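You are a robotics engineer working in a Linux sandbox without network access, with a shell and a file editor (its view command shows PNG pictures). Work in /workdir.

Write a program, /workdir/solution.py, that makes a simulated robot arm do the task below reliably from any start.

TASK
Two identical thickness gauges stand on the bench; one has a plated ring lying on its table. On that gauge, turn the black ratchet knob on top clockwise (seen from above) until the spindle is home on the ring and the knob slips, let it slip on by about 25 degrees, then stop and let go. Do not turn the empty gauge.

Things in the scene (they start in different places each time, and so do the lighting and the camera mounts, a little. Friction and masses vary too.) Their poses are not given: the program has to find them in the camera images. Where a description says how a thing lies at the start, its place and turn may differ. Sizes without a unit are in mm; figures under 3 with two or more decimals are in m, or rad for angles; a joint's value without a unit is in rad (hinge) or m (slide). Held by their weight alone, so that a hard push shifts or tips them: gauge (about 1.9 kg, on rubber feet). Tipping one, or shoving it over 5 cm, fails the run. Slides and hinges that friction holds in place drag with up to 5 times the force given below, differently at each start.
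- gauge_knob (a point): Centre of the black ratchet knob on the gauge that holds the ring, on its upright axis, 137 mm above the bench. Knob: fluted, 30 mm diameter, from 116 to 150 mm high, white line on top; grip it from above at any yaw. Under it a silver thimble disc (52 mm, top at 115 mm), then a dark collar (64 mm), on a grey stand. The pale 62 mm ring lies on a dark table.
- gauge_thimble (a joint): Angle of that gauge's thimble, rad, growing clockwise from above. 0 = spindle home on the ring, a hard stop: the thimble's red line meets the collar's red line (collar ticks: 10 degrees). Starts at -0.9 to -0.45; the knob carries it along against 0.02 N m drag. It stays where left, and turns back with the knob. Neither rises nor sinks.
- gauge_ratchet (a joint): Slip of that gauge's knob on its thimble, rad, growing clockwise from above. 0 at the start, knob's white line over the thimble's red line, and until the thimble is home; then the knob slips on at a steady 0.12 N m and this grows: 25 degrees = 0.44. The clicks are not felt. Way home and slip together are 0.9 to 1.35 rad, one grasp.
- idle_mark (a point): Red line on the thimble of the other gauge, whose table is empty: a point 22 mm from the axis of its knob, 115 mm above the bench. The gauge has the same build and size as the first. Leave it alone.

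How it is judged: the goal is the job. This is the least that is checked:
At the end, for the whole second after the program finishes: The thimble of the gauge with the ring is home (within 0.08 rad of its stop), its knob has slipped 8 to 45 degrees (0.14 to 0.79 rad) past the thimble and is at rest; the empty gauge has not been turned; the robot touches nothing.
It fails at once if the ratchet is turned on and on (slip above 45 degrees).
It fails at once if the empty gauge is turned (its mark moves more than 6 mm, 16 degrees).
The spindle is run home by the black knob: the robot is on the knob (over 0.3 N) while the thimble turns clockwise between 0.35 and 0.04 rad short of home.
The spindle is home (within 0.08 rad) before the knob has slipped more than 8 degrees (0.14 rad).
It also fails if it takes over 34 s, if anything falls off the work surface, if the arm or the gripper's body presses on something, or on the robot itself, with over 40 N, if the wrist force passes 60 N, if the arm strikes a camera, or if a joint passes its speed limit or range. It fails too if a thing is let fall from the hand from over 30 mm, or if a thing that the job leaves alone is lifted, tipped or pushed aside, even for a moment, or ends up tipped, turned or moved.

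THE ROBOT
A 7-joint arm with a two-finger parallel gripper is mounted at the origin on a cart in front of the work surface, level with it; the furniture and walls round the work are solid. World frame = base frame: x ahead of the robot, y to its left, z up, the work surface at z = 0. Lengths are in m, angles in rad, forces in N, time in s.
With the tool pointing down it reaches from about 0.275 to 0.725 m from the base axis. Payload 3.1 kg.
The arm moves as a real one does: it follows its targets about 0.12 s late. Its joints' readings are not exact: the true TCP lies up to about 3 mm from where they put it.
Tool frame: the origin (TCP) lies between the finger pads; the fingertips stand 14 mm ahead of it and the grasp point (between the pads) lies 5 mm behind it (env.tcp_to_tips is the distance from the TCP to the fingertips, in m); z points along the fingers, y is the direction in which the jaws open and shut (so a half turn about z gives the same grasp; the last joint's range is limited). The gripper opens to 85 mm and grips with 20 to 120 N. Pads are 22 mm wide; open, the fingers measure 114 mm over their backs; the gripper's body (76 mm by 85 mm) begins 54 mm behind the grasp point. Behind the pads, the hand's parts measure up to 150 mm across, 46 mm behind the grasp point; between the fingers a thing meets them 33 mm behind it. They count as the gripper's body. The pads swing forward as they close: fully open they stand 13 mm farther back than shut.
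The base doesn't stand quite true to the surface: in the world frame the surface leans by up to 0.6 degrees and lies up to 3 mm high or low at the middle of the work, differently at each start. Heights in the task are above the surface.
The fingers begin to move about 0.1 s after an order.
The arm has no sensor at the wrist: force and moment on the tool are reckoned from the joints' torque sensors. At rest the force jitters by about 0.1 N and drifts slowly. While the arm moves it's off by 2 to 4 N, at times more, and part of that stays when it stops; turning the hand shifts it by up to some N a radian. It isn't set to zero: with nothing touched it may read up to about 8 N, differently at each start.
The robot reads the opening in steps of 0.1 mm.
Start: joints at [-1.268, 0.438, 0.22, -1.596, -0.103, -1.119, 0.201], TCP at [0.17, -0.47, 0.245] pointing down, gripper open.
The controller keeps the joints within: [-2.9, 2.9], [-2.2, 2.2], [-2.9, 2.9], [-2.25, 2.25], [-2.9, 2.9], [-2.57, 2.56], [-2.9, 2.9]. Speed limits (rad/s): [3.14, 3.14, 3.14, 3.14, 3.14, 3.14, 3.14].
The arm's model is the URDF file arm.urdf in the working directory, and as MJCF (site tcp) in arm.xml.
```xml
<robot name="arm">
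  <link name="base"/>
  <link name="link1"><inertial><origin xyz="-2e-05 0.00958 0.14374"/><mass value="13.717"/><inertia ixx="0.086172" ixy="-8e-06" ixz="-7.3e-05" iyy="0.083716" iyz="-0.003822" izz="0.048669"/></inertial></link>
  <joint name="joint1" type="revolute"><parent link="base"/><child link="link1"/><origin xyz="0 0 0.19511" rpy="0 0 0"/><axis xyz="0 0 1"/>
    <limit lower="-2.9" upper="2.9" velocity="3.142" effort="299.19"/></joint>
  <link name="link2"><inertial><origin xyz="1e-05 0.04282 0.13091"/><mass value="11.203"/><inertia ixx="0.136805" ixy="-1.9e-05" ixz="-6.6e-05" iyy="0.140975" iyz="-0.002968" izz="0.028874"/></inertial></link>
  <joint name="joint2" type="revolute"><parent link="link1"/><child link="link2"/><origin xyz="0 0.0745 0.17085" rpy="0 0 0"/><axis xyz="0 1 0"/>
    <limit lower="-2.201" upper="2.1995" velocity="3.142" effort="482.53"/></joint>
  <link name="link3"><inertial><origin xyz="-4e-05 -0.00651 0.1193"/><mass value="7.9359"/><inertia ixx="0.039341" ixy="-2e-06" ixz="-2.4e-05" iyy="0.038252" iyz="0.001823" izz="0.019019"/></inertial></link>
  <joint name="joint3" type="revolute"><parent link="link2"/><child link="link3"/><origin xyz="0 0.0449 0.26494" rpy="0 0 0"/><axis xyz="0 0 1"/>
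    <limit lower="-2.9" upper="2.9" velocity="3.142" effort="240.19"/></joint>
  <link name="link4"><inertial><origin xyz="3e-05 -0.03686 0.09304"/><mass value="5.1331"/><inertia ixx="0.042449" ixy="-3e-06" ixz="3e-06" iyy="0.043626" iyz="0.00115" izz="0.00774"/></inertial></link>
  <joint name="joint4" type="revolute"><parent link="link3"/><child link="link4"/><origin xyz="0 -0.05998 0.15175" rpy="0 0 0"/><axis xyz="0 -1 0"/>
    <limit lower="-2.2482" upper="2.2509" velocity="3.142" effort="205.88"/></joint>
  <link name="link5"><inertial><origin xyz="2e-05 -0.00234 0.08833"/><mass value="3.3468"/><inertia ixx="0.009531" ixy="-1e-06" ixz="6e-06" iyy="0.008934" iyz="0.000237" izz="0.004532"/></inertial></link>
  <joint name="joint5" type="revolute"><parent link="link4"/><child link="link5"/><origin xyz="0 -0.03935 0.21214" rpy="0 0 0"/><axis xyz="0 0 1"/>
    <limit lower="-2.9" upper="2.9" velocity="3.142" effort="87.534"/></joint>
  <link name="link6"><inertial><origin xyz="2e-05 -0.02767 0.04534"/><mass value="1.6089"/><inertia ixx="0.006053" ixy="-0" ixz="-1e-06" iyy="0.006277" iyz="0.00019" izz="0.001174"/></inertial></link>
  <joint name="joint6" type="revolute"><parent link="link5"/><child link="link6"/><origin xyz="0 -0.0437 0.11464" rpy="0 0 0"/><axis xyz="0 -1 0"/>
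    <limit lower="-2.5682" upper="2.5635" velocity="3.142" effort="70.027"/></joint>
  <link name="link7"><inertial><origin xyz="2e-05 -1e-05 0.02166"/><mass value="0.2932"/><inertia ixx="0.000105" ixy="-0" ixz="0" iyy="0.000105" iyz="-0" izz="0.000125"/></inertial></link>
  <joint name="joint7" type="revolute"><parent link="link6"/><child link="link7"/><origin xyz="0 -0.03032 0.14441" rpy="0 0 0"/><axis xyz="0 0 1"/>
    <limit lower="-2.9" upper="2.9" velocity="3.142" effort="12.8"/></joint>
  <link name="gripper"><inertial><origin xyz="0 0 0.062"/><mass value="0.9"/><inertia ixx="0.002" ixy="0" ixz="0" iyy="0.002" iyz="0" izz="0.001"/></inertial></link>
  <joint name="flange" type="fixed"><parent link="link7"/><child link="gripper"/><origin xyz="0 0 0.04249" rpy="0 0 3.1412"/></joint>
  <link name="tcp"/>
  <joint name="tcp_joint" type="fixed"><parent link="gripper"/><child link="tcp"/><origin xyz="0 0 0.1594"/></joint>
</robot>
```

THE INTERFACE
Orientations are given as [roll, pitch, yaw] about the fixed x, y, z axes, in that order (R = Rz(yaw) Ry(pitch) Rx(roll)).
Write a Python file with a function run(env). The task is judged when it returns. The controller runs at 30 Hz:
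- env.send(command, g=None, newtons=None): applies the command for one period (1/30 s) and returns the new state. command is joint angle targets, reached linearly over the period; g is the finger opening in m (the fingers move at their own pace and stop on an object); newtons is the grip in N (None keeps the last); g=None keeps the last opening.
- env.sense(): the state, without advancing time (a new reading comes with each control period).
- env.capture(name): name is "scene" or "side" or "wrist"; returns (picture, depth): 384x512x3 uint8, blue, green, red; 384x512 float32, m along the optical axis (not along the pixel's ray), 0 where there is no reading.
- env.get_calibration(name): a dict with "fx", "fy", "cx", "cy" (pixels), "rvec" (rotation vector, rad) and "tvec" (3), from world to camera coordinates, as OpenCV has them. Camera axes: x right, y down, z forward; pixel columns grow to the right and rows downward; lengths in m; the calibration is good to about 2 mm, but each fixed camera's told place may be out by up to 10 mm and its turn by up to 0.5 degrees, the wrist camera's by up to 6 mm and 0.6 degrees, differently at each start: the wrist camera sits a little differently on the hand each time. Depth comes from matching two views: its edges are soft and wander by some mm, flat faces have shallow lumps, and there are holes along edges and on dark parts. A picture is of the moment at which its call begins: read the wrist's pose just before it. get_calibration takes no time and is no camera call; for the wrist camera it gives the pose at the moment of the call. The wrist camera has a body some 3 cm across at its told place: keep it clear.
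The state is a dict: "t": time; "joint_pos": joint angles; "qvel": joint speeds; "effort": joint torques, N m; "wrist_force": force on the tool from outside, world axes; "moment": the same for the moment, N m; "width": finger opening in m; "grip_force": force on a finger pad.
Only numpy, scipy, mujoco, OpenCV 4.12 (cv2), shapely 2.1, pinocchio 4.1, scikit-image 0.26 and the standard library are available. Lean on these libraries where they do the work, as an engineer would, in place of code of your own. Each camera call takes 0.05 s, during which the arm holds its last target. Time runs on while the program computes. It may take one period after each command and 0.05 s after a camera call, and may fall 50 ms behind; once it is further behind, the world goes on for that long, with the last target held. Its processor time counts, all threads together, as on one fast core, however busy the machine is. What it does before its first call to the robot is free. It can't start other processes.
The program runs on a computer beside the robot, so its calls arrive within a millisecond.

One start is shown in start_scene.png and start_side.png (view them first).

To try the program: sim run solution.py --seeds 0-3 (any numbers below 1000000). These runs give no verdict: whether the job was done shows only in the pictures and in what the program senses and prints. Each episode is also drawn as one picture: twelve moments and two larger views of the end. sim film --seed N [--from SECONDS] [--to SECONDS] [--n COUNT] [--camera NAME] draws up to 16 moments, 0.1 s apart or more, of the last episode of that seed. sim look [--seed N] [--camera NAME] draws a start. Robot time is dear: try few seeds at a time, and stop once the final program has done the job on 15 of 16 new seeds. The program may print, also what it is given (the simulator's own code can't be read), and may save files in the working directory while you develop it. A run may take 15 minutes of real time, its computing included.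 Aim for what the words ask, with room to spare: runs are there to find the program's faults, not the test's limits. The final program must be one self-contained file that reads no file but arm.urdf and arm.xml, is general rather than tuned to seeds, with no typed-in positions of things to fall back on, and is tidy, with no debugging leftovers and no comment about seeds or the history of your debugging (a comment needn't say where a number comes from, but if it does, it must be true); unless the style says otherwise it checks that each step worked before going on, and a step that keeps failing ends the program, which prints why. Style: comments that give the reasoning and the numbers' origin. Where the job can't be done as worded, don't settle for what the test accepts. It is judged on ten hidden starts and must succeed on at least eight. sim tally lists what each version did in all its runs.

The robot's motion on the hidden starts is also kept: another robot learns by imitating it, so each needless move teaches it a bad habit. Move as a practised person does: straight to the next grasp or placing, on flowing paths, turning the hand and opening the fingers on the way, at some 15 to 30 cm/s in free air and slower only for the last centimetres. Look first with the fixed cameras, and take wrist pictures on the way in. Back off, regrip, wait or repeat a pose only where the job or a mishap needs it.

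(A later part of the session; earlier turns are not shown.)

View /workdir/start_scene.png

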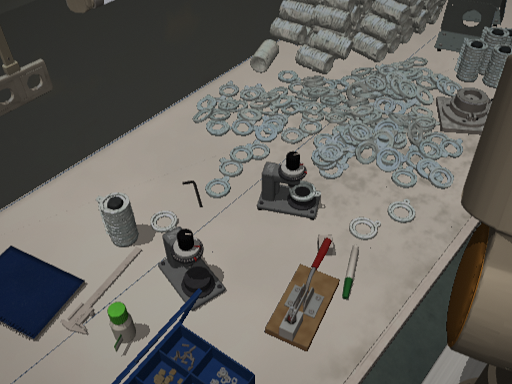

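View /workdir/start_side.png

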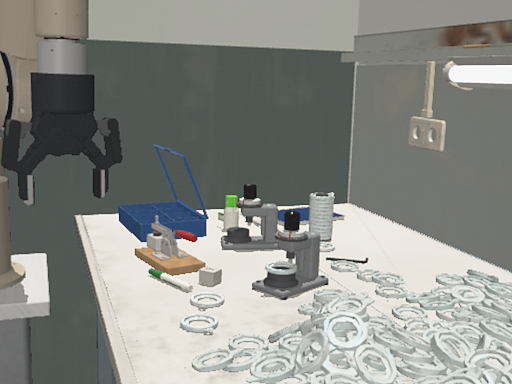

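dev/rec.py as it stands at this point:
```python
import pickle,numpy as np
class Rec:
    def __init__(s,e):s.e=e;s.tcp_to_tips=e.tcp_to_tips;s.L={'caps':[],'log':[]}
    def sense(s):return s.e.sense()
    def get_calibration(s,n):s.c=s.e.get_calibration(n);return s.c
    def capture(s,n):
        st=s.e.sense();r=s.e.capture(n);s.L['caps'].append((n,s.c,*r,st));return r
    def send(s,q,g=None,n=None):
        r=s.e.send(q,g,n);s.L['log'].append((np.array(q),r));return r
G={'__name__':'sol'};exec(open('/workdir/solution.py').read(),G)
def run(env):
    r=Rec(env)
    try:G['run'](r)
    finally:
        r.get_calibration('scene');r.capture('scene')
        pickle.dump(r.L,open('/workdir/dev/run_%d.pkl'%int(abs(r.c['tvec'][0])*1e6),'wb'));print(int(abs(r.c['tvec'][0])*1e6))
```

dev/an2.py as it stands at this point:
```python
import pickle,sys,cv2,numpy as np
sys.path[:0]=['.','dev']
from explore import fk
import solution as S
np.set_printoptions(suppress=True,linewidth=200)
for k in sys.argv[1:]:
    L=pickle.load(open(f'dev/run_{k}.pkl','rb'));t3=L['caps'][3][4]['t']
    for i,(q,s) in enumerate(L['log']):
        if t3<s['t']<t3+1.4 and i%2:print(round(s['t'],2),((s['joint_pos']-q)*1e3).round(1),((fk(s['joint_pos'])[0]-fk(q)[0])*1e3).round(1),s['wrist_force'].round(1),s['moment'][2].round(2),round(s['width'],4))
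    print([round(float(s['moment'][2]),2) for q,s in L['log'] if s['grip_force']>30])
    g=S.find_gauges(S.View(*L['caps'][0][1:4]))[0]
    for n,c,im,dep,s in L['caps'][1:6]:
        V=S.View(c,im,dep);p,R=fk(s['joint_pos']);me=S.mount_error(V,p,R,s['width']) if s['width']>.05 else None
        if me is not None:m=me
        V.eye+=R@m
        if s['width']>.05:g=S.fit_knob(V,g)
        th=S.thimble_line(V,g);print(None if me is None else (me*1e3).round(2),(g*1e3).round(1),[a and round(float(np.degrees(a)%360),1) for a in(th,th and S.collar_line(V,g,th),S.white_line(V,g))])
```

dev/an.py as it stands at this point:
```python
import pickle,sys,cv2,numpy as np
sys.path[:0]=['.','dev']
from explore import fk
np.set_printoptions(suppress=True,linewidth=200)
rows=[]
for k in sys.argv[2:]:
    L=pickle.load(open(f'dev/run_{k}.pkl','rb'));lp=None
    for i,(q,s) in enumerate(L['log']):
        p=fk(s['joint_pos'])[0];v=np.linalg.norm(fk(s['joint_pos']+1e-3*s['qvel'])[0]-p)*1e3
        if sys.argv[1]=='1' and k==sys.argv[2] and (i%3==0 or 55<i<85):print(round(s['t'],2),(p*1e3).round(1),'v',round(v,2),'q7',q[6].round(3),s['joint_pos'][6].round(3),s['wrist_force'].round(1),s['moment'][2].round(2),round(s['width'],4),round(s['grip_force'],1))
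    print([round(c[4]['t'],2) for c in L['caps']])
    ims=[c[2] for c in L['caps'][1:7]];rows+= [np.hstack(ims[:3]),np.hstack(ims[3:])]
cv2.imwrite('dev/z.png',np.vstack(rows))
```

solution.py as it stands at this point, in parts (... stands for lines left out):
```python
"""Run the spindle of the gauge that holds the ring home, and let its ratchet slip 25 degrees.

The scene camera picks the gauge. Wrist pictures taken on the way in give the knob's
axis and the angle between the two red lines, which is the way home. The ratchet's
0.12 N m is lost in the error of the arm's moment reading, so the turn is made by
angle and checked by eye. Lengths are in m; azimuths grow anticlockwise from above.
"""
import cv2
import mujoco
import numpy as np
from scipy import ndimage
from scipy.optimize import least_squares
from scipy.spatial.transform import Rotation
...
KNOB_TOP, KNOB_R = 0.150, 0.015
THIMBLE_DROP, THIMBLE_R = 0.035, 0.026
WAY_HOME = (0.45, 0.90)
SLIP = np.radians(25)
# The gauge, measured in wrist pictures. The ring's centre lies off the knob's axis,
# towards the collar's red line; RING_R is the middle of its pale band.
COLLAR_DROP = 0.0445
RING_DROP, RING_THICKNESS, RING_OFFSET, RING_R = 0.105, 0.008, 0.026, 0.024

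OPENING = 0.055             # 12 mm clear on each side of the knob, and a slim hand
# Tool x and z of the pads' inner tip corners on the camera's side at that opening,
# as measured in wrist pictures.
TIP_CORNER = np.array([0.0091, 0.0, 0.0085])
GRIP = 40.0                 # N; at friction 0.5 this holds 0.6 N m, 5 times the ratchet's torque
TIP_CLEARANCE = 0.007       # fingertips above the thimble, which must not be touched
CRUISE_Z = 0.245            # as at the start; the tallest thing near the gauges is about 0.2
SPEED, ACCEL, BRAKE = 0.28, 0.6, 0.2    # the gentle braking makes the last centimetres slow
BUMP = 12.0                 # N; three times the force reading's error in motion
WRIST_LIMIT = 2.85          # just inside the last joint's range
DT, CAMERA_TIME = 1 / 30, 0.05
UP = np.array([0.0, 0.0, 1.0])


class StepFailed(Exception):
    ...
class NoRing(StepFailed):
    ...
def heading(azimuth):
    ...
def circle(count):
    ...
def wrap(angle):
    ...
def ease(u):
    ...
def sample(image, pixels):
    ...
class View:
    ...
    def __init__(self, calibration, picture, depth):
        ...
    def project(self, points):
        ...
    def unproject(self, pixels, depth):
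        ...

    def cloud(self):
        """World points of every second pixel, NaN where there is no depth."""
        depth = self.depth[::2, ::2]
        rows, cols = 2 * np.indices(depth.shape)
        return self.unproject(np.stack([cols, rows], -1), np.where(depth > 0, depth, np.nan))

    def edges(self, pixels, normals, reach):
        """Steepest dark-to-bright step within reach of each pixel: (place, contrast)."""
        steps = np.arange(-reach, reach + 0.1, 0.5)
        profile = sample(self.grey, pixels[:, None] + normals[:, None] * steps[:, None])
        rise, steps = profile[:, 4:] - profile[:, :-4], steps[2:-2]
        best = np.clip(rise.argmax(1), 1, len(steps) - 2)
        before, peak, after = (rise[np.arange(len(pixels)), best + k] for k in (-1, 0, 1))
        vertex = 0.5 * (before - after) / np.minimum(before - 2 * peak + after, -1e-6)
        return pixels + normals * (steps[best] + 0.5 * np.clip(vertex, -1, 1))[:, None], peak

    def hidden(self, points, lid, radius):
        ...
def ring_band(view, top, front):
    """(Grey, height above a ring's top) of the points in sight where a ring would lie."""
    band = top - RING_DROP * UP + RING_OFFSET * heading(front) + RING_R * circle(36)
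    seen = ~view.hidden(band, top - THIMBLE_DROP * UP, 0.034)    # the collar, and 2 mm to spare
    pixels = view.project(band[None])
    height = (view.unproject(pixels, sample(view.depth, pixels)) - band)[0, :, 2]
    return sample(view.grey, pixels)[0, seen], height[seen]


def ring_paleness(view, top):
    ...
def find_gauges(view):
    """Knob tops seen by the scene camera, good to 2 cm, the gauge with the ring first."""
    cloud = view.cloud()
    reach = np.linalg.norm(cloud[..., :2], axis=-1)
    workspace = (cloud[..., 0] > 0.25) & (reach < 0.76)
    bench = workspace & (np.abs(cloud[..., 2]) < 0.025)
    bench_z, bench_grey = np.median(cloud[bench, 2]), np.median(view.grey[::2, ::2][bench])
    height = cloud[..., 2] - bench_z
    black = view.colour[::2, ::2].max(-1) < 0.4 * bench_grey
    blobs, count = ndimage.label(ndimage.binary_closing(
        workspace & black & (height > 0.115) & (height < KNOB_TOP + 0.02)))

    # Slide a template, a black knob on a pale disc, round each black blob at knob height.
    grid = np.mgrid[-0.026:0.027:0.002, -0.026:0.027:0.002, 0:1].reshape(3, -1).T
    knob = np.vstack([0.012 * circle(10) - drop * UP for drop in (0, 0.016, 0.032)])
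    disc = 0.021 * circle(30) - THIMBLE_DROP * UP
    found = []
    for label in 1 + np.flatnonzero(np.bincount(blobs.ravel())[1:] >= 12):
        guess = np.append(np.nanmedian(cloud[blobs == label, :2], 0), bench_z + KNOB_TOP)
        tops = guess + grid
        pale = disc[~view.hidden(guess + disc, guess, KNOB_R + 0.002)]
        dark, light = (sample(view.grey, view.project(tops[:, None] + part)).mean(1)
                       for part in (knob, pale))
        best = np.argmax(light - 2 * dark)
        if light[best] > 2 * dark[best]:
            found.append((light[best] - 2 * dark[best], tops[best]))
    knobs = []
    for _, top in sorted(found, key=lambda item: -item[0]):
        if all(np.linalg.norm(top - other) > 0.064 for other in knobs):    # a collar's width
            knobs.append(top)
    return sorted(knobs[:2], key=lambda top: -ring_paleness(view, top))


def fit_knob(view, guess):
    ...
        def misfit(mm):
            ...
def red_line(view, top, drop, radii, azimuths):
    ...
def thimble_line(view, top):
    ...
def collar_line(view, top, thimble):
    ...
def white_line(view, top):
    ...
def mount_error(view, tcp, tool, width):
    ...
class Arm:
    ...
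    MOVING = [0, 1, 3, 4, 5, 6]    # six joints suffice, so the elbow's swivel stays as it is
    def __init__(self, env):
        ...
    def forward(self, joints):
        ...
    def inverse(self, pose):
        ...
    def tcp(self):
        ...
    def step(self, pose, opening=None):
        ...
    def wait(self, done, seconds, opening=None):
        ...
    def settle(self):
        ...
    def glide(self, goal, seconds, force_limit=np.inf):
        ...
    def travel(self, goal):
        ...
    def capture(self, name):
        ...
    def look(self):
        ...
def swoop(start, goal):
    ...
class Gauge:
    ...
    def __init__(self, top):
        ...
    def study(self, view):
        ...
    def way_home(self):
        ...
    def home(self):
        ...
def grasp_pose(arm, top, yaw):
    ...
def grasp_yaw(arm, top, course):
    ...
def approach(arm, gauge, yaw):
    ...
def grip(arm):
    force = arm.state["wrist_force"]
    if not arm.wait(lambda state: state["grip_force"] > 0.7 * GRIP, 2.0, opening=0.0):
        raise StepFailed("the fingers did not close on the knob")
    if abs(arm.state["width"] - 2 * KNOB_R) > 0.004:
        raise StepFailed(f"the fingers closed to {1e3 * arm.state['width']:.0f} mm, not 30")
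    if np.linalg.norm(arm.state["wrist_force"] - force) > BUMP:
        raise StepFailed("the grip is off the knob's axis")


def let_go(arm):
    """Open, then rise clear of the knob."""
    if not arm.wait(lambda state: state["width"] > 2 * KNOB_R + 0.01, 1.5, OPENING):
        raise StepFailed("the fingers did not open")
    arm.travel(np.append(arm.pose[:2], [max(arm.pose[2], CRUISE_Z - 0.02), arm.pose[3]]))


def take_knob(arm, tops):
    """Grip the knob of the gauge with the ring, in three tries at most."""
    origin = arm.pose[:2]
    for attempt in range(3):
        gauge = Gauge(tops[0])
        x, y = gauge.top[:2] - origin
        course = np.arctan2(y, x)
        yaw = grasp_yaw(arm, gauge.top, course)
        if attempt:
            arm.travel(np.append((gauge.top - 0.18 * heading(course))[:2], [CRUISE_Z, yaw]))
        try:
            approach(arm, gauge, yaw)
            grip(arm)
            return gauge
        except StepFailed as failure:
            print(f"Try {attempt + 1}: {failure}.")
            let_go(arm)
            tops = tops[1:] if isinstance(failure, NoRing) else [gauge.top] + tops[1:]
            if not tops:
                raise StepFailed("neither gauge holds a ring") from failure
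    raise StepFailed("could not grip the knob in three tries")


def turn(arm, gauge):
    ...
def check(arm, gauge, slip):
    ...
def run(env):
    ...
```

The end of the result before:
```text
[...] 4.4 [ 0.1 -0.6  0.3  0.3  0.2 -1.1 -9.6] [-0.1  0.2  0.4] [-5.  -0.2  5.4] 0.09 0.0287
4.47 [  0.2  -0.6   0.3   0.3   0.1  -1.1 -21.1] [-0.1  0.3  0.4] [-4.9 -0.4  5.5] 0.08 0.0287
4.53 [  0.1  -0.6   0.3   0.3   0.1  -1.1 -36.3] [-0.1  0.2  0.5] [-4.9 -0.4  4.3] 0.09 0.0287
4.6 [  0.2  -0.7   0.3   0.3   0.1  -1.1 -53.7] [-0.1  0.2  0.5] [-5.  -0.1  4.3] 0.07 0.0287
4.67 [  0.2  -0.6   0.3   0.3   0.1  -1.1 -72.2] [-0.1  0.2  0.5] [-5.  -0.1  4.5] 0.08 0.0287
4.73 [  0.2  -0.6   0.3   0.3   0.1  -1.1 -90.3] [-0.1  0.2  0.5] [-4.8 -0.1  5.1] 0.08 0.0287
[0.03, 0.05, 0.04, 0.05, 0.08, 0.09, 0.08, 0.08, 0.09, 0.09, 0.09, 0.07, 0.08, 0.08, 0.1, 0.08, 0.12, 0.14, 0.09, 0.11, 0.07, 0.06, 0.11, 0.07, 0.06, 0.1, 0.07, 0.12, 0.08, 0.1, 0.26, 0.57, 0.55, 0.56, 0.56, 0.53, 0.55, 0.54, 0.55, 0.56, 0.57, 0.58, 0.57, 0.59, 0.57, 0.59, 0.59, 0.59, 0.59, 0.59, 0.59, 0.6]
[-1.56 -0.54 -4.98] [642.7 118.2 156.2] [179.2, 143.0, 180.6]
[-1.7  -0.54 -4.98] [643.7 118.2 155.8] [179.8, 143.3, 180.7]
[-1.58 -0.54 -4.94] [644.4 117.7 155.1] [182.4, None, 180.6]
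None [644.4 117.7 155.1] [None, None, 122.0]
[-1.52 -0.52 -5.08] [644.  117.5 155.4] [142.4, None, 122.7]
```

```bash
cd /workdir; python3 - <<'E'
s=open('solution.py').read()
def rep(a,b):
    global s
    assert s.count(a)==1,a
    s=s.replace(a,b)
rep('''axis and the angle between the two red lines, which is the way home. The ratchet's
0.12 N m is lost in the error of the arm's moment reading, so the turn is made by
angle and checked by eye. Lengths are in m; azimuths grow anticlockwise from above.
''','''axis and the angle between the two red lines, which is the way home. The thimble's drag
and the ratchet's torque vary too much for one threshold, so the turn is made by angle
and checked by eye. Lengths are in m; azimuths grow anticlockwise from above.
''')
rep("0.105, 0.008, 0.026","0.105, 0.006, 0.026")
rep("GRIP = 40.0                 # N; at friction 0.5 this holds 0.6 N m, 5 times the ratchet's torque",
    "GRIP = 60.0                 # N; holds 0.9 N m at friction 0.5, and the ratchet may need 5 x 0.12")
rep('''    if np.linalg.norm(arm.state["wrist_force"] - force) > BUMP:
        raise StepFailed("the grip is off''','''    # Sideways only: the pads swing forward as they close, which presses down a little.
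    if np.linalg.norm((arm.state["wrist_force"] - force)[:2]) > BUMP:
        raise StepFailed("the grip is off''')
rep('''    arm.travel(np.append(arm.pose[:2], [max(arm.pose[2], CRUISE_Z - 0.02), arm.pose[3]]))
''','''    if arm.pose[2] < CLEAR_Z:
        arm.travel(np.append(arm.pose[:2], [CLEAR_Z, arm.pose[3]]))
''')
rep("SPEED, ACCEL, BRAKE =","CLEAR_Z = 0.225             # high enough over the knob to see the thimble past it\nSPEED, ACCEL, BRAKE =")
rep('''    origin = arm.pose[:2]
''','')
rep('''        x, y = gauge.top[:2] - origin
''','''        # A new try comes in from the robot's side, which the gauges face, for a fuller view.
        x, y = gauge.top[:2] if attempt else gauge.top[:2] - arm.pose[:2]
''')
open('solution.py','w').write(s)
r=open('dev/rec.py').read()
open('dev/wrong.py','w').write(r+"\n_f=G['find_gauges'];G['find_gauges']=lambda v:_f(v)[::-1]\n")
E
python3 - <<'E'
import pickle,glob,sys,numpy as np
sys.path.insert(0,'/workdir')
import solution as S
for f in sorted(glob.glob('/workdir/dev/start*.pkl')):
    P=S.View(*pickle.load(open(f,'rb'))['scene']).cloud().reshape(-1,3);P=P[(P[:,0]>.35)&(P[:,0]<.7)&(abs(P[:,1])<.45)&(P[:,2]>.175)]
    print(len(P),np.percentile(P,[2,50,98],axis=0).round(3).tolist())
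E
sim run dev/wrong.py --seeds 6; sim run dev/rec.py --seeds 7-9
```

```text
65 [[0.464, 0.202, 0.178], [0.477, 0.302, 0.188], [0.495, 0.396, 0.197]]
95 [[0.458, 0.213, 0.178], [0.471, 0.311, 0.19], [0.482, 0.404, 0.197]]
66 [[0.457, 0.219, 0.176], [0.47, 0.3, 0.187], [0.479, 0.391, 0.194]]
75 [[0.453, 0.201, 0.176], [0.469, 0.267, 0.199], [0.487, 0.377, 0.208]]
46 [[0.467, 0.204, 0.177], [0.477, 0.315, 0.194], [0.491, 0.384, 0.201]]
51 [[0.454, 0.196, 0.175], [0.472, 0.263, 0.197], [0.489, 0.398, 0.204]]
seed 6: ran (10.23 s)
  peaks (forces smoothed over 0.04 s; joint_speed as a share of its limit): {'wrist_N': 9.79, 'joint_speed': 0.42}
  printed:
    Try 1: no ring on the gauge's table.
    Way home 48.1 deg, slip 23.5 deg, knob 0.4 mm from where it was.
    The thimble's line is -0.8 deg from the collar's.
    Done.
    426141
seed 6 drawn, picture: /workdir/pics/film_12_6.png
1 run
seed 7: ran (7.38 s)
  peaks (forces smoothed over 0.04 s; joint_speed as a share of its limit): {'wrist_N': 10.84, 'joint_speed': 0.4}
  printed:
    Way home 39.1 deg, slip 22.7 deg, knob 0.5 mm from where it was.
    The thimble's line is -0.2 deg from the collar's.
    Done.
    386824
seed 8: ran (7.95 s)
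  peaks (forces smoothed over 0.04 s; joint_speed as a share of its limit): {'wrist_N': 10.32, 'joint_speed': 0.41}
  printed:
    Way home 38.6 deg, slip 23.9 deg, knob 0.7 mm from where it was.
    The thimble's line is -0.6 deg from the collar's.
    Done.
    389776
seed 9: ran (7.68 s)
  peaks (forces smoothed over 0.04 s; joint_speed as a share of its limit): {'wrist_N': 9.72, 'joint_speed': 0.41}
  printed:
    Way home 39.9 deg, slip 23.4 deg, knob 0.7 mm from where it was.
    The thimble's line is -0.3 deg from the collar's.
    Done.
    390752
seed 7 drawn, picture: /workdir/pics/film_15_7.png
seed 8 drawn, picture: /workdir/pics/film_15_8.png
seed 9 drawn, picture: /workdir/pics/film_15_9.png
3 run
```

View /workdir/pics/film_12_6.png

```bash
cd /workdir; python3 dev/an2.py 386824 389776 390752 | grep -v '^[0-9]'; python3 dev/an.py 0 389776 390752; awk 'length>100' solution.py
```

View /workdir/dev/z.png

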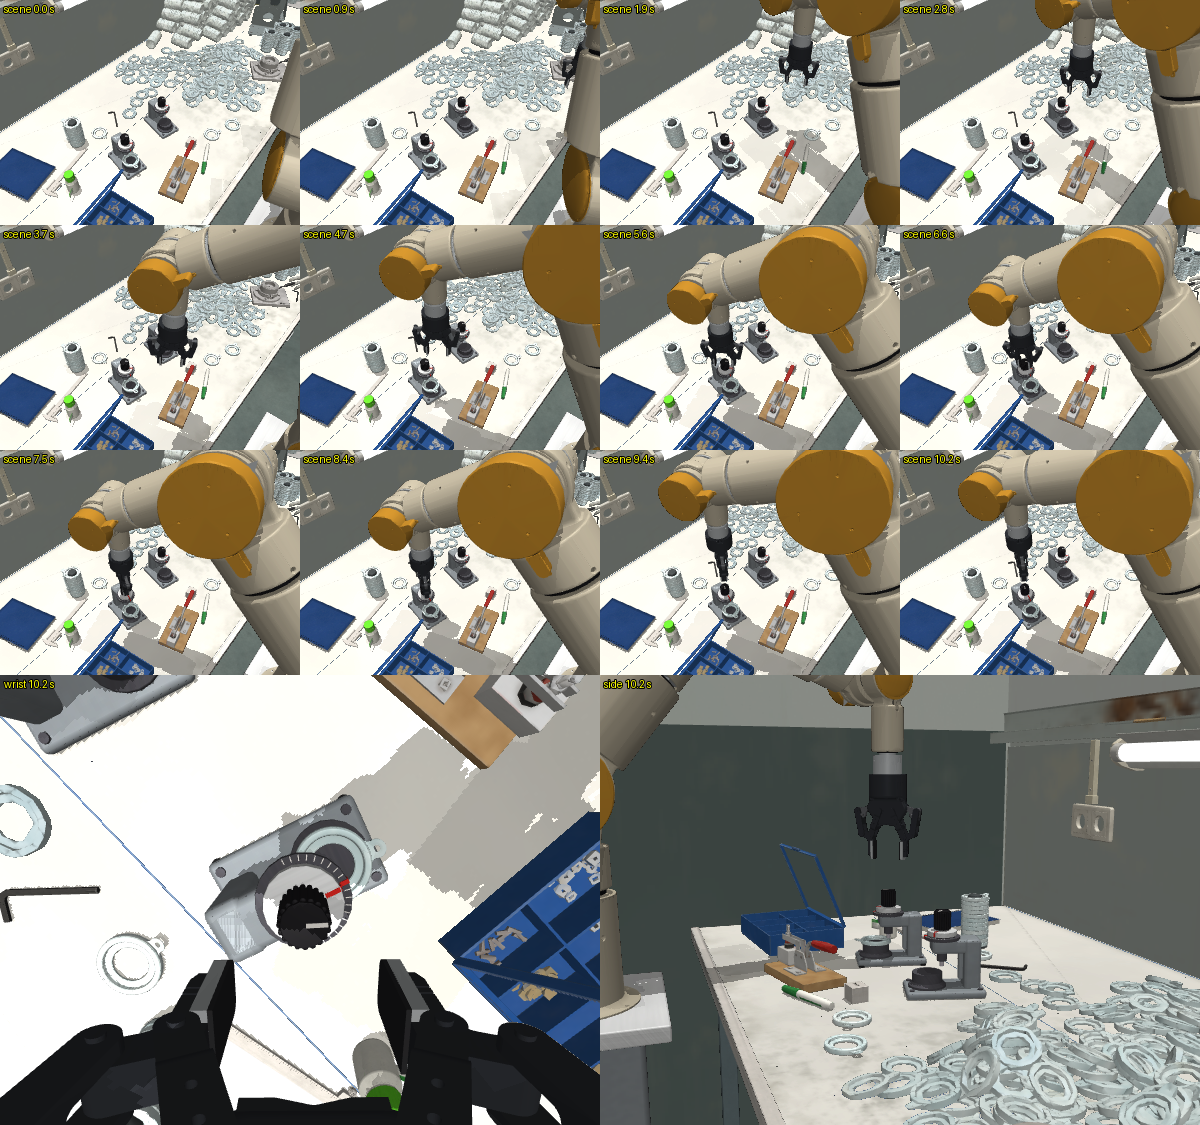

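```text
[-0.02, -0.03, -0.05, -0.05, -0.03, -0.04, -0.03, -0.04, -0.01, -0.03, -0.06, -0.08, -0.08, -0.1, -0.05, -0.03, -0.02, -0.06, -0.02, 0.0, 0.02, -0.01, 0.01, -0.05, -0.08, -0.09, -0.1, -0.09, -0.06, -0.05, 0.0, -0.01, 0.5, 0.53, 0.52, 0.51, 0.46, 0.47, 0.51, 0.5, 0.49, 0.51, 0.47, 0.47, 0.49, 0.51, 0.48, 0.5, 0.5, 0.51, 0.51, 0.5, 0.5, 0.5]
[-0.08  1.17  0.91] [ 562.5 -142.7  152.3] [207.7, 168.3, 209.5]
[-0.12  1.18  1.02] [ 563.4 -143.4  152.2] [207.7, 168.6, 209.5]
[-0.09  1.2   0.94] [ 564.  -144.1  152.1] [207.8, 168.7, 209.9]
None [ 564.  -144.1  152.1] [168.1, None, 145.7]
[-0.14  1.19  1.04] [ 564.1 -143.6  152.1] [168.4, None, 145.9]
[-0.18, -0.17, -0.2, -0.16, -0.13, -0.11, -0.1, -0.09, -0.09, -0.12, -0.15, -0.13, -0.1, -0.11, -0.1, -0.1, -0.11, -0.03, 0.02, 0.04, 0.04, 0.01, 0.01, 0.05, 0.09, 0.09, 0.06, 0.06, 0.01, 0.08, 0.15, 0.53, 0.48, 0.49, 0.45, 0.46, 0.47, 0.51, 0.5, 0.5, 0.48, 0.47, 0.52, 0.53, 0.55, 0.56, 0.57, 0.57, 0.59, 0.59, 0.58, 0.58, 0.57]
[0.61 1.44 2.01] [523.6 100.4 150.3] [232.4, 193.6, 234.0]
[0.78 1.44 2.1 ] [523.8  99.9 150.3] [232.0, 193.5, 233.9]
[0.65 1.46 1.89] [523.9  99.6 150.5] [231.9, 193.6, 233.8]
None [523.9  99.6 150.5] [192.1, None, 170.6]
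[0.55 1.43 2.14] [523.9 100.4 150.4] [193.0, None, 169.8]
[0.04, 0.07, 0.03, 0.04, 0.06, 0.09, 0.11, 0.09, 0.1, 0.11, 0.1, 0.12, 0.11, 0.12, 0.1, 0.16, 0.22, 0.18, 0.14, 0.22, 0.2, 0.21, 0.29, 0.26, 0.22, 0.21, 0.13, 0.11, 0.1, 0.06, 0.05, -0.0, 0.32, 0.3, 0.48, 0.42, 0.36, 0.41, 0.39, 0.37, 0.37, 0.36, 0.39, 0.36, 0.34, 0.36, 0.37, 0.37, 0.37, 0.35, 0.34, 0.33, 0.33, 0.33]
[-0.31 -2.79  0.82] [596.9 -64.6 150.8] [227.1, 186.8, 227.7]
[-0.6  -2.9   1.46] [597.3 -64.8 150.3] [227.0, 187.1, 227.3]
[-0.65 -2.92  1.58] [596.8 -65.5 150.1] [226.5, 187.2, 227.9]
None [596.8 -65.5 150.1] [184.5, None, 163.8]
[-0.63 -2.91  1.53] [596.2 -65.1 150.1] [186.7, None, 163.6]
[0.0, 2.38, 2.67, 3.08, 5.6, 6.55, 6.6]
[0.0, 2.08, 2.37, 2.82, 5.33, 6.28, 6.33]
```

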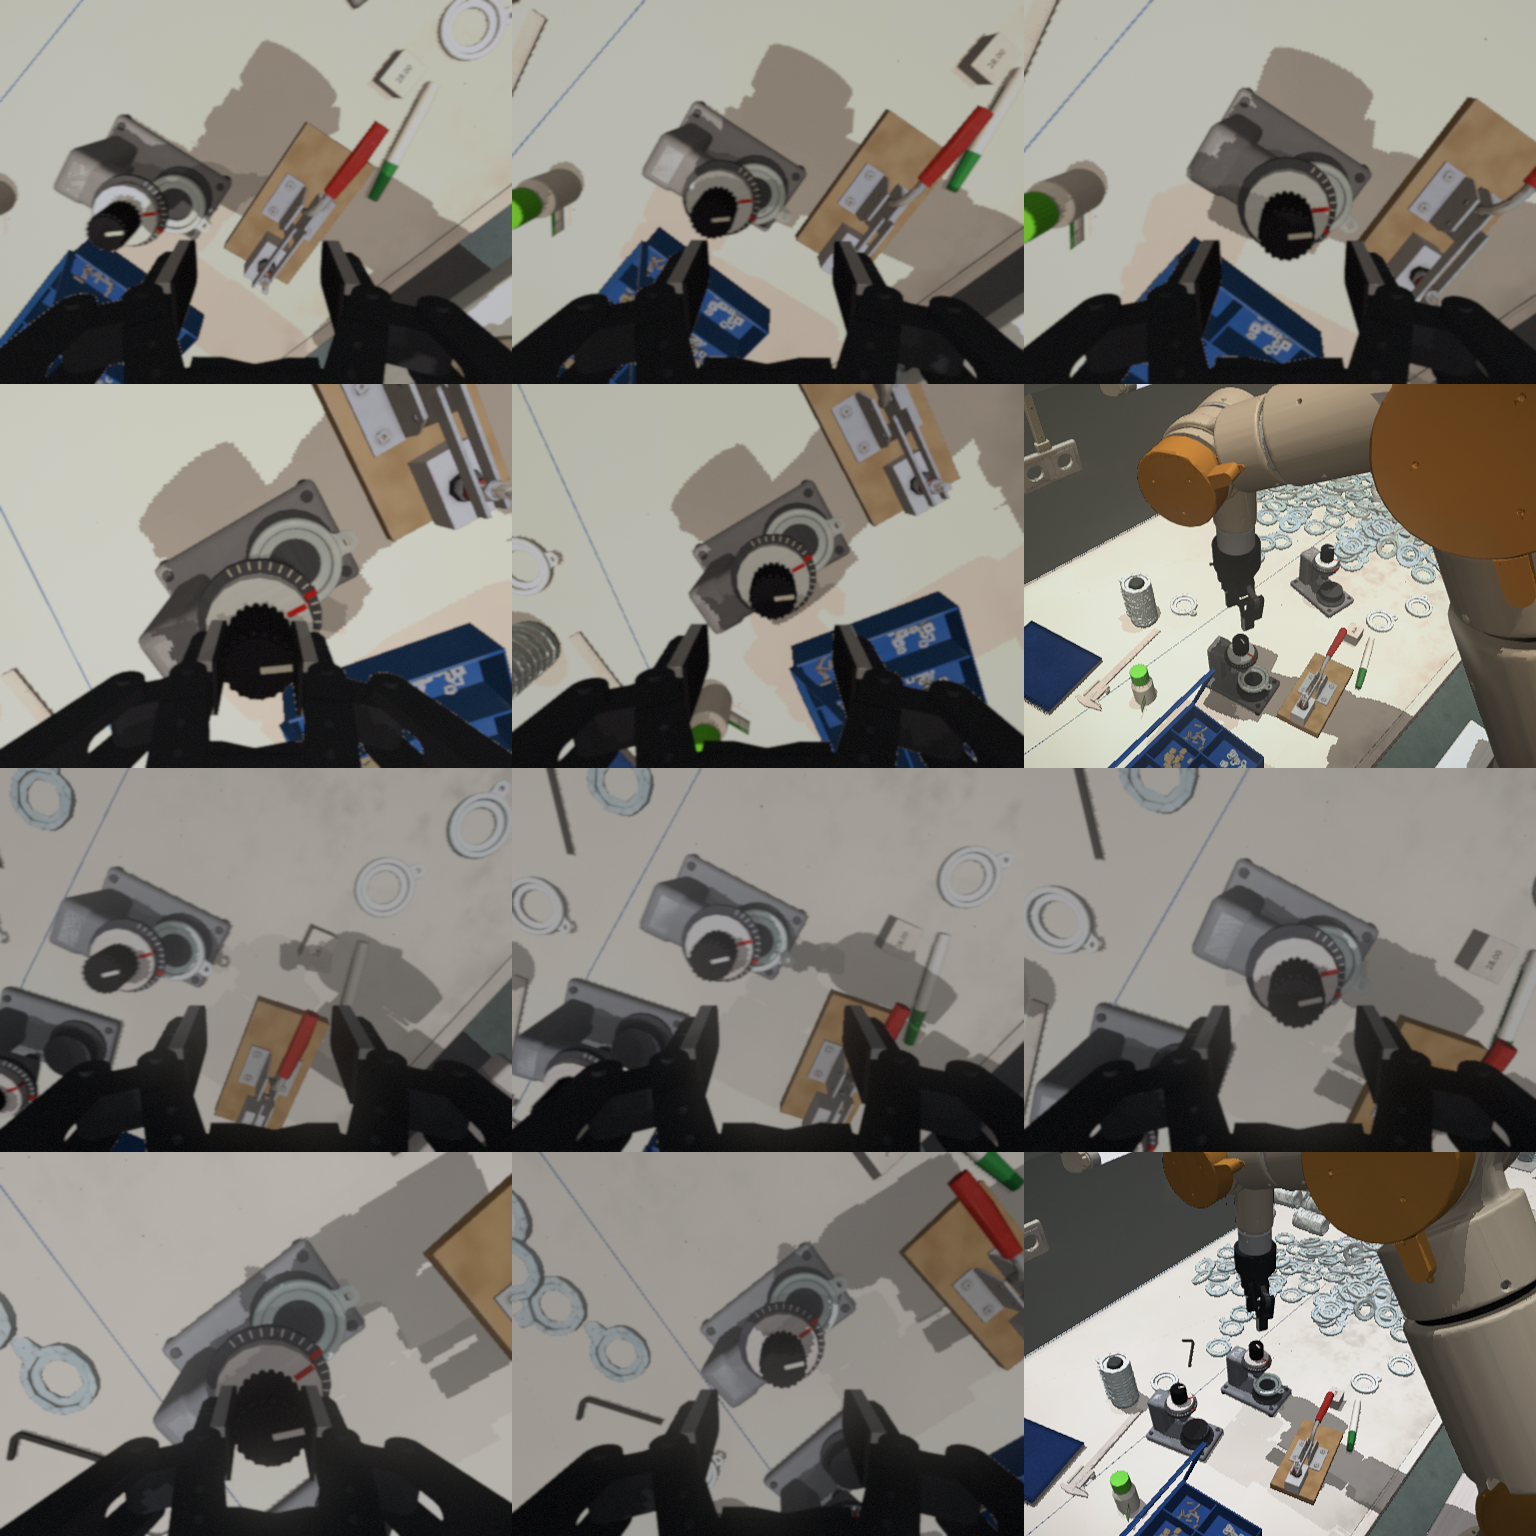

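```bash
cd /workdir; for s in $(seq 100 129); do sim look --seed $s --camera scene; done > dev/looks.txt; head -3 dev/looks.txt; python3 - <<'E'
import re,cv2,numpy as np
fs=re.findall(r'/\S+\.png',open('/workdir/dev/looks.txt').read());print(len(set(fs)))
ims=[cv2.resize(cv2.imread(f),(512,384))[130:384,90:390] for f in fs]
cv2.imwrite('/workdir/dev/z.png',np.vstack([np.hstack(ims[i:i+6]) for i in range(0,30,6)]))
E
```

View /workdir/dev/z.png

```text
picture: /workdir/pics/look_1.png
picture: /workdir/pics/look_2.png
picture: /workdir/pics/look_3.png
30
```

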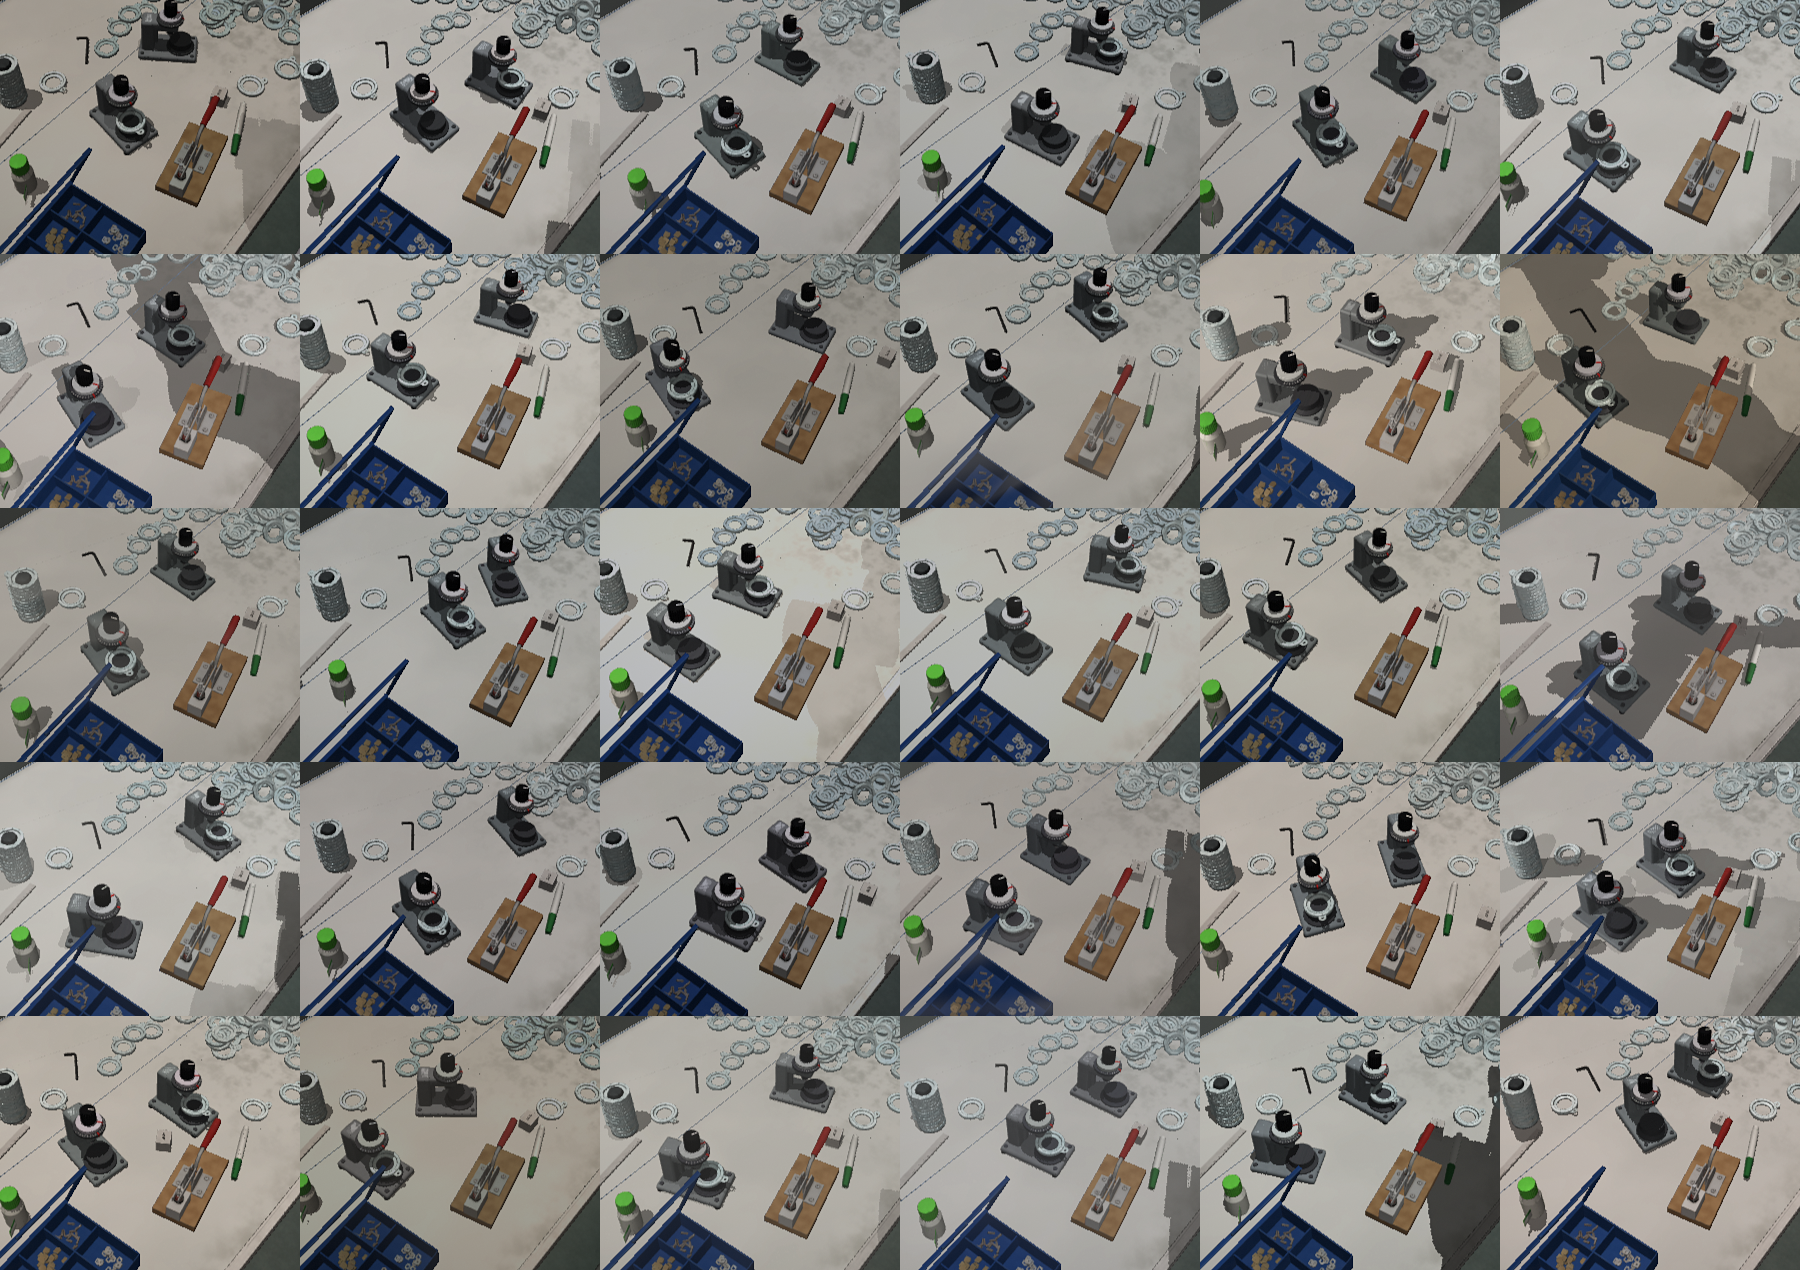

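```bash
cd /workdir; for s in 112 117 106 113; do sim run dev/rec.py --seeds $s; done; cat > dev/sc.py <<'E'
import pickle,glob,sys,numpy as np,cv2
sys.path[:0]=['.','dev']
import solution as S
for f in sorted(glob.glob('dev/run_*.pkl')):
    L=pickle.load(open(f,'rb'));V=S.View(*L['caps'][0][1:4]);T=S.find_gauges(V);C=V.cloud();b=np.median(V.grey[::2,::2][(abs(C[...,2])<.025)&(C[...,0]>.25)&(np.linalg.norm(C[...,:2],axis=-1)<.76)])
    P=C.reshape(-1,3);P=P[(P[:,2]>.175)&(P[:,0]>.35)]
    o=[]
    for k in T:
        d=S.sample(V.colour,V.project((k+.012*S.circle(10)-.016*S.UP)[None])).max(-1);l=S.sample(V.grey,V.project(k+.021*S.circle(30)[None]-.035*S.UP))
        o.append((k.round(3).tolist(),int(S.ring_paleness(V,k)),round(float(np.median(d)/b),2),round(float(np.percentile(l,65)/np.median(d)),1)))
    print(f[8:14],o,'lid',np.linalg.norm(P[:,:2]-T[0][:2],axis=1).min().round(3))
E
python3 dev/sc.py
```

```text
seed 112: ran (7.98 s)
  peaks (forces smoothed over 0.04 s; joint_speed as a share of its limit): {'wrist_N': 13.46, 'joint_speed': 0.39}
  printed:
    Way home 33.9 deg, slip 22.5 deg, knob 0.9 mm from where it was.
    The thimble's line is 1.6 deg from the collar's.
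    Done.
    415677
seed 112 drawn, picture: /workdir/pics/film_16_112.png
1 run
seed 117: ran (8.02 s)
  peaks (forces smoothed over 0.04 s; joint_speed as a share of its limit): {'wrist_N': 9.29, 'joint_speed': 0.4}
  printed:
    Way home 36.7 deg, slip 25.2 deg, knob 0.5 mm from where it was.
    The thimble's line is -0.8 deg from the collar's.
    Done.
    377614
seed 117 drawn, picture: /workdir/pics/film_17_117.png
1 run
seed 106: ran (7.62 s)
  peaks (forces smoothed over 0.04 s; joint_speed as a share of its limit): {'wrist_N': 16.0, 'joint_speed': 0.43}
  printed:
    Way home 49.9 deg, slip 23.6 deg, knob 0.5 mm from where it was.
    The thimble's line is -0.4 deg from the collar's.
    Done.
    398780
seed 106 drawn, picture: /workdir/pics/film_18_106.png
1 run
seed 113: ran (7.62 s)
  peaks (forces smoothed over 0.04 s; joint_speed as a share of its limit): {'wrist_N': 10.91, 'joint_speed': 0.39}
  printed:
    Way home 32.6 deg, slip 24.0 deg, knob 0.6 mm from where it was.
    The thimble's line is -0.5 deg from the collar's.
    Done.
    401487
seed 113 drawn, picture: /workdir/pics/film_19_113.png
1 run
377614 [([0.534, 0.126, 0.147], 1926, 0.23, 4.4), ([0.549, -0.123, 0.147], 899, 0.27, 2.3)] lid 0.081
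386824 [([0.547, -0.137, 0.152], 3246, 0.16, 6.1), ([0.573, 0.107, 0.152], 1083, 0.17, 5.9)] lid 0.346
388260 [([0.591, -0.136, 0.152], 2816, 0.04, 23.4), ([0.618, 0.1, 0.152], 875, 0.04, 22.7)] lid 0.36
389776 [([0.531, 0.096, 0.154], 3524, 0.21, 5.0), ([0.577, -0.219, 0.154], 1159, 0.18, 5.6)] lid 0.103
390752 [([0.586, -0.059, 0.151], 2959, 0.03, 38.2), ([0.625, 0.123, 0.151], 494, 0.03, 30.3)] lid 0.296
398780 [([0.573, -0.136, 0.155], 2035, 0.05, 13.1), ([0.584, 0.119, 0.155], 694, 0.07, 14.1)] lid 0.334
398831 [([0.636, 0.119, 0.158], 3224, 0.19, 5.5), ([0.533, -0.132, 0.158], 1143, 0.2, 5.3)] lid 0.162
401487 [([0.586, -0.028, 0.159], 3046, 0.02, 45.8), ([0.58, -0.194, 0.159], 774, 0.02, 49.2)] lid 0.253
415677 [([0.582, 0.1, 0.15], 2862, 0.4, 2.4), ([0.634, -0.183, 0.15], 771, 0.07, 14.6)] lid 0.135
426141 [([0.599, 0.081, 0.159], 3173, 0.16, 6.4), ([0.617, -0.146, 0.159], 1072, 0.18, 5.3)] lid 0.152
```

```bash
cd /workdir; python3 - <<'E'
s=open('solution.py').read()
def rep(a,b):
    global s
    assert s.count(a)==1,a
    s=s.replace(a,b)
rep('''    black = view.colour[::2, ::2].max(-1) < 0.4 * bench_grey
''','''    black = view.colour[::2, ::2].max(-1) < 0.65 * bench_grey    # glare can make black look grey
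''')
rep('''        best = np.argmax(light - 2 * dark)
        if light[best] > 2 * dark[best]:
            found.append((light[best] - 2 * dark[best], tops[best]))
''','''        best = np.argmax(light - 2 * dark)
        # Depth must agree: a black edge against the pale bench fits the template too.
        solid = all(np.percentile(np.abs(view.rise(tops[best] + part)), 60) < 0.016
                    for part in (knob, pale))
        if solid and light[best] > 1.4 * dark[best]:
            found.append((light[best] - 2 * dark[best], tops[best]))
''')
rep('''    def edges(self''','''    def rise(self, points):
        """How much higher than each point lies the surface that is seen in its direction."""
        pixels = self.project(points[None])
        return (self.unproject(pixels, sample(self.depth, pixels)) - points)[0, :, 2]

    def edges(self''')
rep('''    pixels = view.project(band[None])
    height = (view.unproject(pixels, sample(view.depth, pixels)) - band)[0, :, 2]
    return sample(view.grey, pixels)[0, seen], height[seen]
''','''    return sample(view.grey, view.project(band[None]))[0, seen], view.rise(band)[seen]
''')
open('solution.py','w').write(s)
E
cat > dev/st.py <<'E'
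import pickle,glob,sys,numpy as np,time
src=open('solution.py').read()
G={};exec(src.replace("        if solid and","        DBG.append((tops[best].round(3).tolist(),[round(float(np.percentile(np.abs(view.rise(tops[best] + p)), 60)*1e3)) for p in (knob,pale)],round(float(light[best]/dark[best]),1)))\n        if solid and"),G);G['DBG']=D=[]
caps=[pickle.load(open(f,'rb'))['scene'] for f in sorted(glob.glob('dev/start*'))]+[pickle.load(open(f,'rb'))['caps'][0][1:4] for f in sorted(glob.glob('dev/run_*'))]
for c,im,dep in caps:
    D.clear();t=time.time();T=G['find_gauges'](G['View'](c,im,dep));print(round(time.time()-t,3),D)
    for g,o in((.5,0),(.8,25),(1.4,0)):
        U=G['find_gauges'](G['View'](c,np.clip(im*g+o,0,255),dep))
        if len(U)!=2 or np.abs(np.array(U)-T).max()>.005:print('   DIFF',g,o,U)
E
python3 dev/st.py; python3 dev/an2.py 398780 415677| cut -c1-330
```

```text
0.034 [([0.552, -0.129, 0.147], [12, 4], 9.6), ([0.624, 0.167, 0.147], [8, 4], 8.5)]
0.024 [([0.59, -0.137, 0.153], [59, 2], 9.4), ([0.618, 0.099, 0.153], [287, 3], 8.7), ([0.507, 0.2, 0.153], [180, 113], 1.9)]
   DIFF 0.5 0 []
   DIFF 0.8 25 []
   DIFF 1.4 0 []
0.029 [([0.587, -0.105, 0.142], [11, 5], 10.0), ([0.567, 0.102, 0.142], [12, 2], 9.4)]
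0.02 [([0.584, -0.226, 0.156], [84, 9], 4.4), ([0.563, -0.043, 0.156], [78, 4], 4.2)]
   DIFF 0.5 0 []
   DIFF 0.8 25 []
   DIFF 1.4 0 []
0.025 [([0.546, -0.208, 0.152], [115, 4], 10.0), ([0.579, 0.096, 0.152], [13, 3], 10.9)]
   DIFF 0.5 0 [array([0.57884887, 0.09595382, 0.15191023])]
   DIFF 0.8 25 [array([0.58084887, 0.09443055, 0.15191023])]
   DIFF 1.4 0 [array([0.57888744, 0.09619218, 0.15191023])]
0.03 [([0.532, -0.132, 0.158], [11, 5], 4.6), ([0.636, 0.119, 0.158], [9, 5], 4.4)]
0.025 [([0.548, -0.124, 0.147], [30, 5], 2.1), ([0.534, 0.125, 0.147], [15, 1], 3.6)]
   DIFF 0.5 0 [array([0.5336476 , 0.12545284, 0.14734169])]
   DIFF 0.8 25 [array([0.5342105 , 0.12562608, 0.14734169])]
   DIFF 1.4 0 [array([0.5336476 , 0.12545284, 0.14734169])]
0.03 [([0.547, -0.138, 0.152], [13, 6], 4.7), ([0.571, 0.106, 0.152], [14, 2], 4.8)]
0.024 [([0.589, -0.136, 0.152], [23, 2], 9.0), ([0.618, 0.1, 0.152], [289, 3], 8.9), ([0.508, 0.199, 0.152], [142, 113], 1.9)]
   DIFF 0.5 0 []
   DIFF 0.8 25 []
   DIFF 1.4 0 []
0.02 [([0.578, -0.219, 0.154], [142, 1], 4.9), ([0.531, 0.096, 0.154], [16, 4], 4.5)]
   DIFF 0.5 0 []
   DIFF 0.8 25 []
   DIFF 1.4 0 []
0.027 [([0.586, -0.059, 0.151], [138, 5], 11.7), ([0.625, 0.122, 0.151], [12, 2], 12.7)]
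   DIFF 0.5 0 [array([0.62471028, 0.12244625, 0.15088913])]
   DIFF 0.8 25 [array([0.62471028, 0.12244625, 0.15088913])]
   DIFF 1.4 0 [array([0.62471028, 0.12244625, 0.15088913])]
0.021 [([0.572, -0.136, 0.155], [18, 4], 9.2), ([0.583, 0.121, 0.155], [17, 3], 6.8)]
   DIFF 0.5 0 []
   DIFF 0.8 25 [array([ 0.57286076, -0.13440995,  0.15463423])]
   DIFF 1.4 0 []
0.024 [([0.532, -0.132, 0.158], [17, 4], 4.6), ([0.636, 0.119, 0.158], [7, 6], 4.4)]
   DIFF 0.5 0 [array([0.63618015, 0.11905887, 0.15778815])]
   DIFF 0.8 25 [array([0.63608764, 0.11917189, 0.15778815]), array([ 0.53352596, -0.13168889,  0.15778815])]
   DIFF 1.4 0 [array([0.63618015, 0.11905887, 0.15778815])]
0.025 [([0.581, -0.193, 0.159], [11, 6], 11.0), ([0.587, -0.028, 0.159], [418, 2], 14.0)]
   DIFF 0.5 0 [array([ 0.58062718, -0.19296948,  0.15925228])]
   DIFF 0.8 25 [array([ 0.58062718, -0.19296948,  0.15925228])]
   DIFF 1.4 0 [array([ 0.58062718, -0.19296948,  0.15925228])]
0.024 [([0.634, -0.183, 0.15], [18, 2], 7.5), ([0.581, 0.1, 0.15], [12, 5], 2.4)]
   DIFF 0.5 0 [array([0.5810041 , 0.10010536, 0.14975752])]
   DIFF 0.8 25 [array([0.5810041 , 0.10013778, 0.14975752])]
   DIFF 1.4 0 [array([0.5810041 , 0.10010536, 0.14975752])]
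0.03 [([0.618, -0.146, 0.159], [14, 7], 4.4), ([0.599, 0.081, 0.159], [20, 2], 5.9)]
   DIFF 0.5 0 [array([ 0.61776868, -0.14605096,  0.1591688 ])]
   DIFF 0.8 25 [array([ 0.61740512, -0.14572138,  0.1591688 ])]
   DIFF 1.4 0 [array([ 0.61776868, -0.14605096,  0.1591688 ])]
2.67 [  0.5 -13.9   0.4  13.8   5.6 -26.   -3.9] [ 0.4  0.4 11.8] [ 0.1 -0.8 -0.3] 0.06 0.055
2.73 [  1.  -12.7   0.5  11.7   5.5 -24.9  -3.5] [-0.3  0.9 10.5] [-0.2 -0.3 -0.4] 0.0 0.055
2.8 [  1.2 -11.7   0.4  10.7   4.3 -20.3  -3. ] [0.7 0.6 9.6] [ 0.3 -1.  -0.6] 0.04 0.055
2.87 [  1.5  -9.3   0.5   8.6   3.6 -16.7  -2.4] [0.6 0.9 7.7] [-0.8 -0.3  0.2] 0.09 0.055
2.93 [  1.8  -7.2   0.5   6.6   3.  -13.3  -1.8] [0.5 1.2 5.9] [ 0.2 -0.4  0.1] 0.02 0.055
3.0 [ 1.9 -5.1  0.5  4.7  2.2 -9.7 -1.3] [0.4 1.3 4.2] [-0.9 -0.2  0.6] 0.09 0.055
3.07 [ 2.1 -3.3  0.5  3.   1.4 -6.2 -0.9] [0.4 1.4 2.7] [-1.1 -0.7  1.3] 0.14 0.055
3.13 [ 2.1 -1.5  0.5  1.4  0.7 -2.9 -0.4] [0.4 1.4 1.2] [-0.6 -0.6  1.1] 0.08 0.055
3.2 [ 2.  -0.5  0.5  0.5  0.2 -1.  -0.1] [0.4 1.4 0.4] [-0.3 -0.7  1. ] 0.07 0.055
3.27 [ 2.1 -0.4  0.5  0.4  0.1 -0.4 -0. ] [0.5 1.4 0.3] [-0.3 -0.8  1.1] 0.08 0.0514
3.33 [ 2.1 -0.4  0.5  0.4 -0.  -0.1 -0. ] [0.7 1.4 0.3] [-0.4 -0.7  1.3] 0.08 0.0418
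3.4 [ 2.1 -0.4  0.4  0.4 -0.5 -1.2  0.1] [0.3 1.2 0.3] [-3.5 -2.6  7. ] 0.06 0.0318
3.47 [ 1.4 -1.2 -0.3 -0.2 -0.5 -2.3 -0.2] [-0.5  0.5  0.7] [-8.1 -0.3  9.8] 0.11 0.0284
3.53 [ 1.5 -1.2 -0.2 -0.4 -0.7 -2.2 -2.1] [-0.5  0.5  0.7] [-7.6 -1.  10.7] 0.1 0.0284
3.6 [ 1.4 -1.  -0.1 -0.1 -0.7 -2.3 -8.2] [-0.4  0.5  0.6] [-8.  -0.3 14.6] 0.16 0.0284
3.67 [  1.4  -1.   -0.   -0.1  -0.8  -2.4 -18. ] [-0.4  0.5  0.6] [-8.3 -0.5 14.6] 0.17 0.0284
3.73 [  1.4  -1.1  -0.1  -0.2  -0.7  -2.3 -31.2] [-0.5  0.5  0.6] [-7.9  0.1 13.9] 0.13 0.0284
3.8 [  1.4  -1.1  -0.1  -0.2  -0.7  -2.3 -46.7] [-0.4  0.5  0.6] [-8.  -0.2 13.3] 0.15 0.0284
3.87 [  1.4  -1.1  -0.   -0.2  -0.7  -2.3 -63.6] [-0.4  0.5  0.6] [-7.8  0.  12.9] 0.13 0.0284
3.93 [  1.4  -1.1  -0.   -0.1  -0.7  -2.3 -80.9] [-0.4  0.6  0.6] [-8.2  0.7 12.6] 0.13 0.0284
[0.12, 0.11, 0.07, 0.1, 0.12, 0.16, 0.16, 0.17, 0.16, 0.13, 0.15, 0.15, 0.14, 0.13, 0.1, 0.13, 0.11, 0.06, 0.04, 0.06, -0.01, -0.02, -0.0, 0.02, 0.0, 0.09, 0.01, -0.05, -0.1, -0.07, -0.18, -0.13, -0.15, -0.14, -0.08, -0.1, -0.02, -0.07, -0.12, -0.06, -0.03, 0.02, -0.01, -0.02, -0.03, -0.07, -0.18, -0.14, -0.12, -0.14, -0.15, -0.
Traceback (most recent call last):
  File "/workdir/dev/an2.py", line 11, in <module>
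    g=S.find_gauges(S.View(*L['caps'][0][1:4]))[0]
      ~~~~~~~~~~~~~~~~~~~~~~~~~~~~~~~~~~~~~~~~~^^^
IndexError: list index out of range
```

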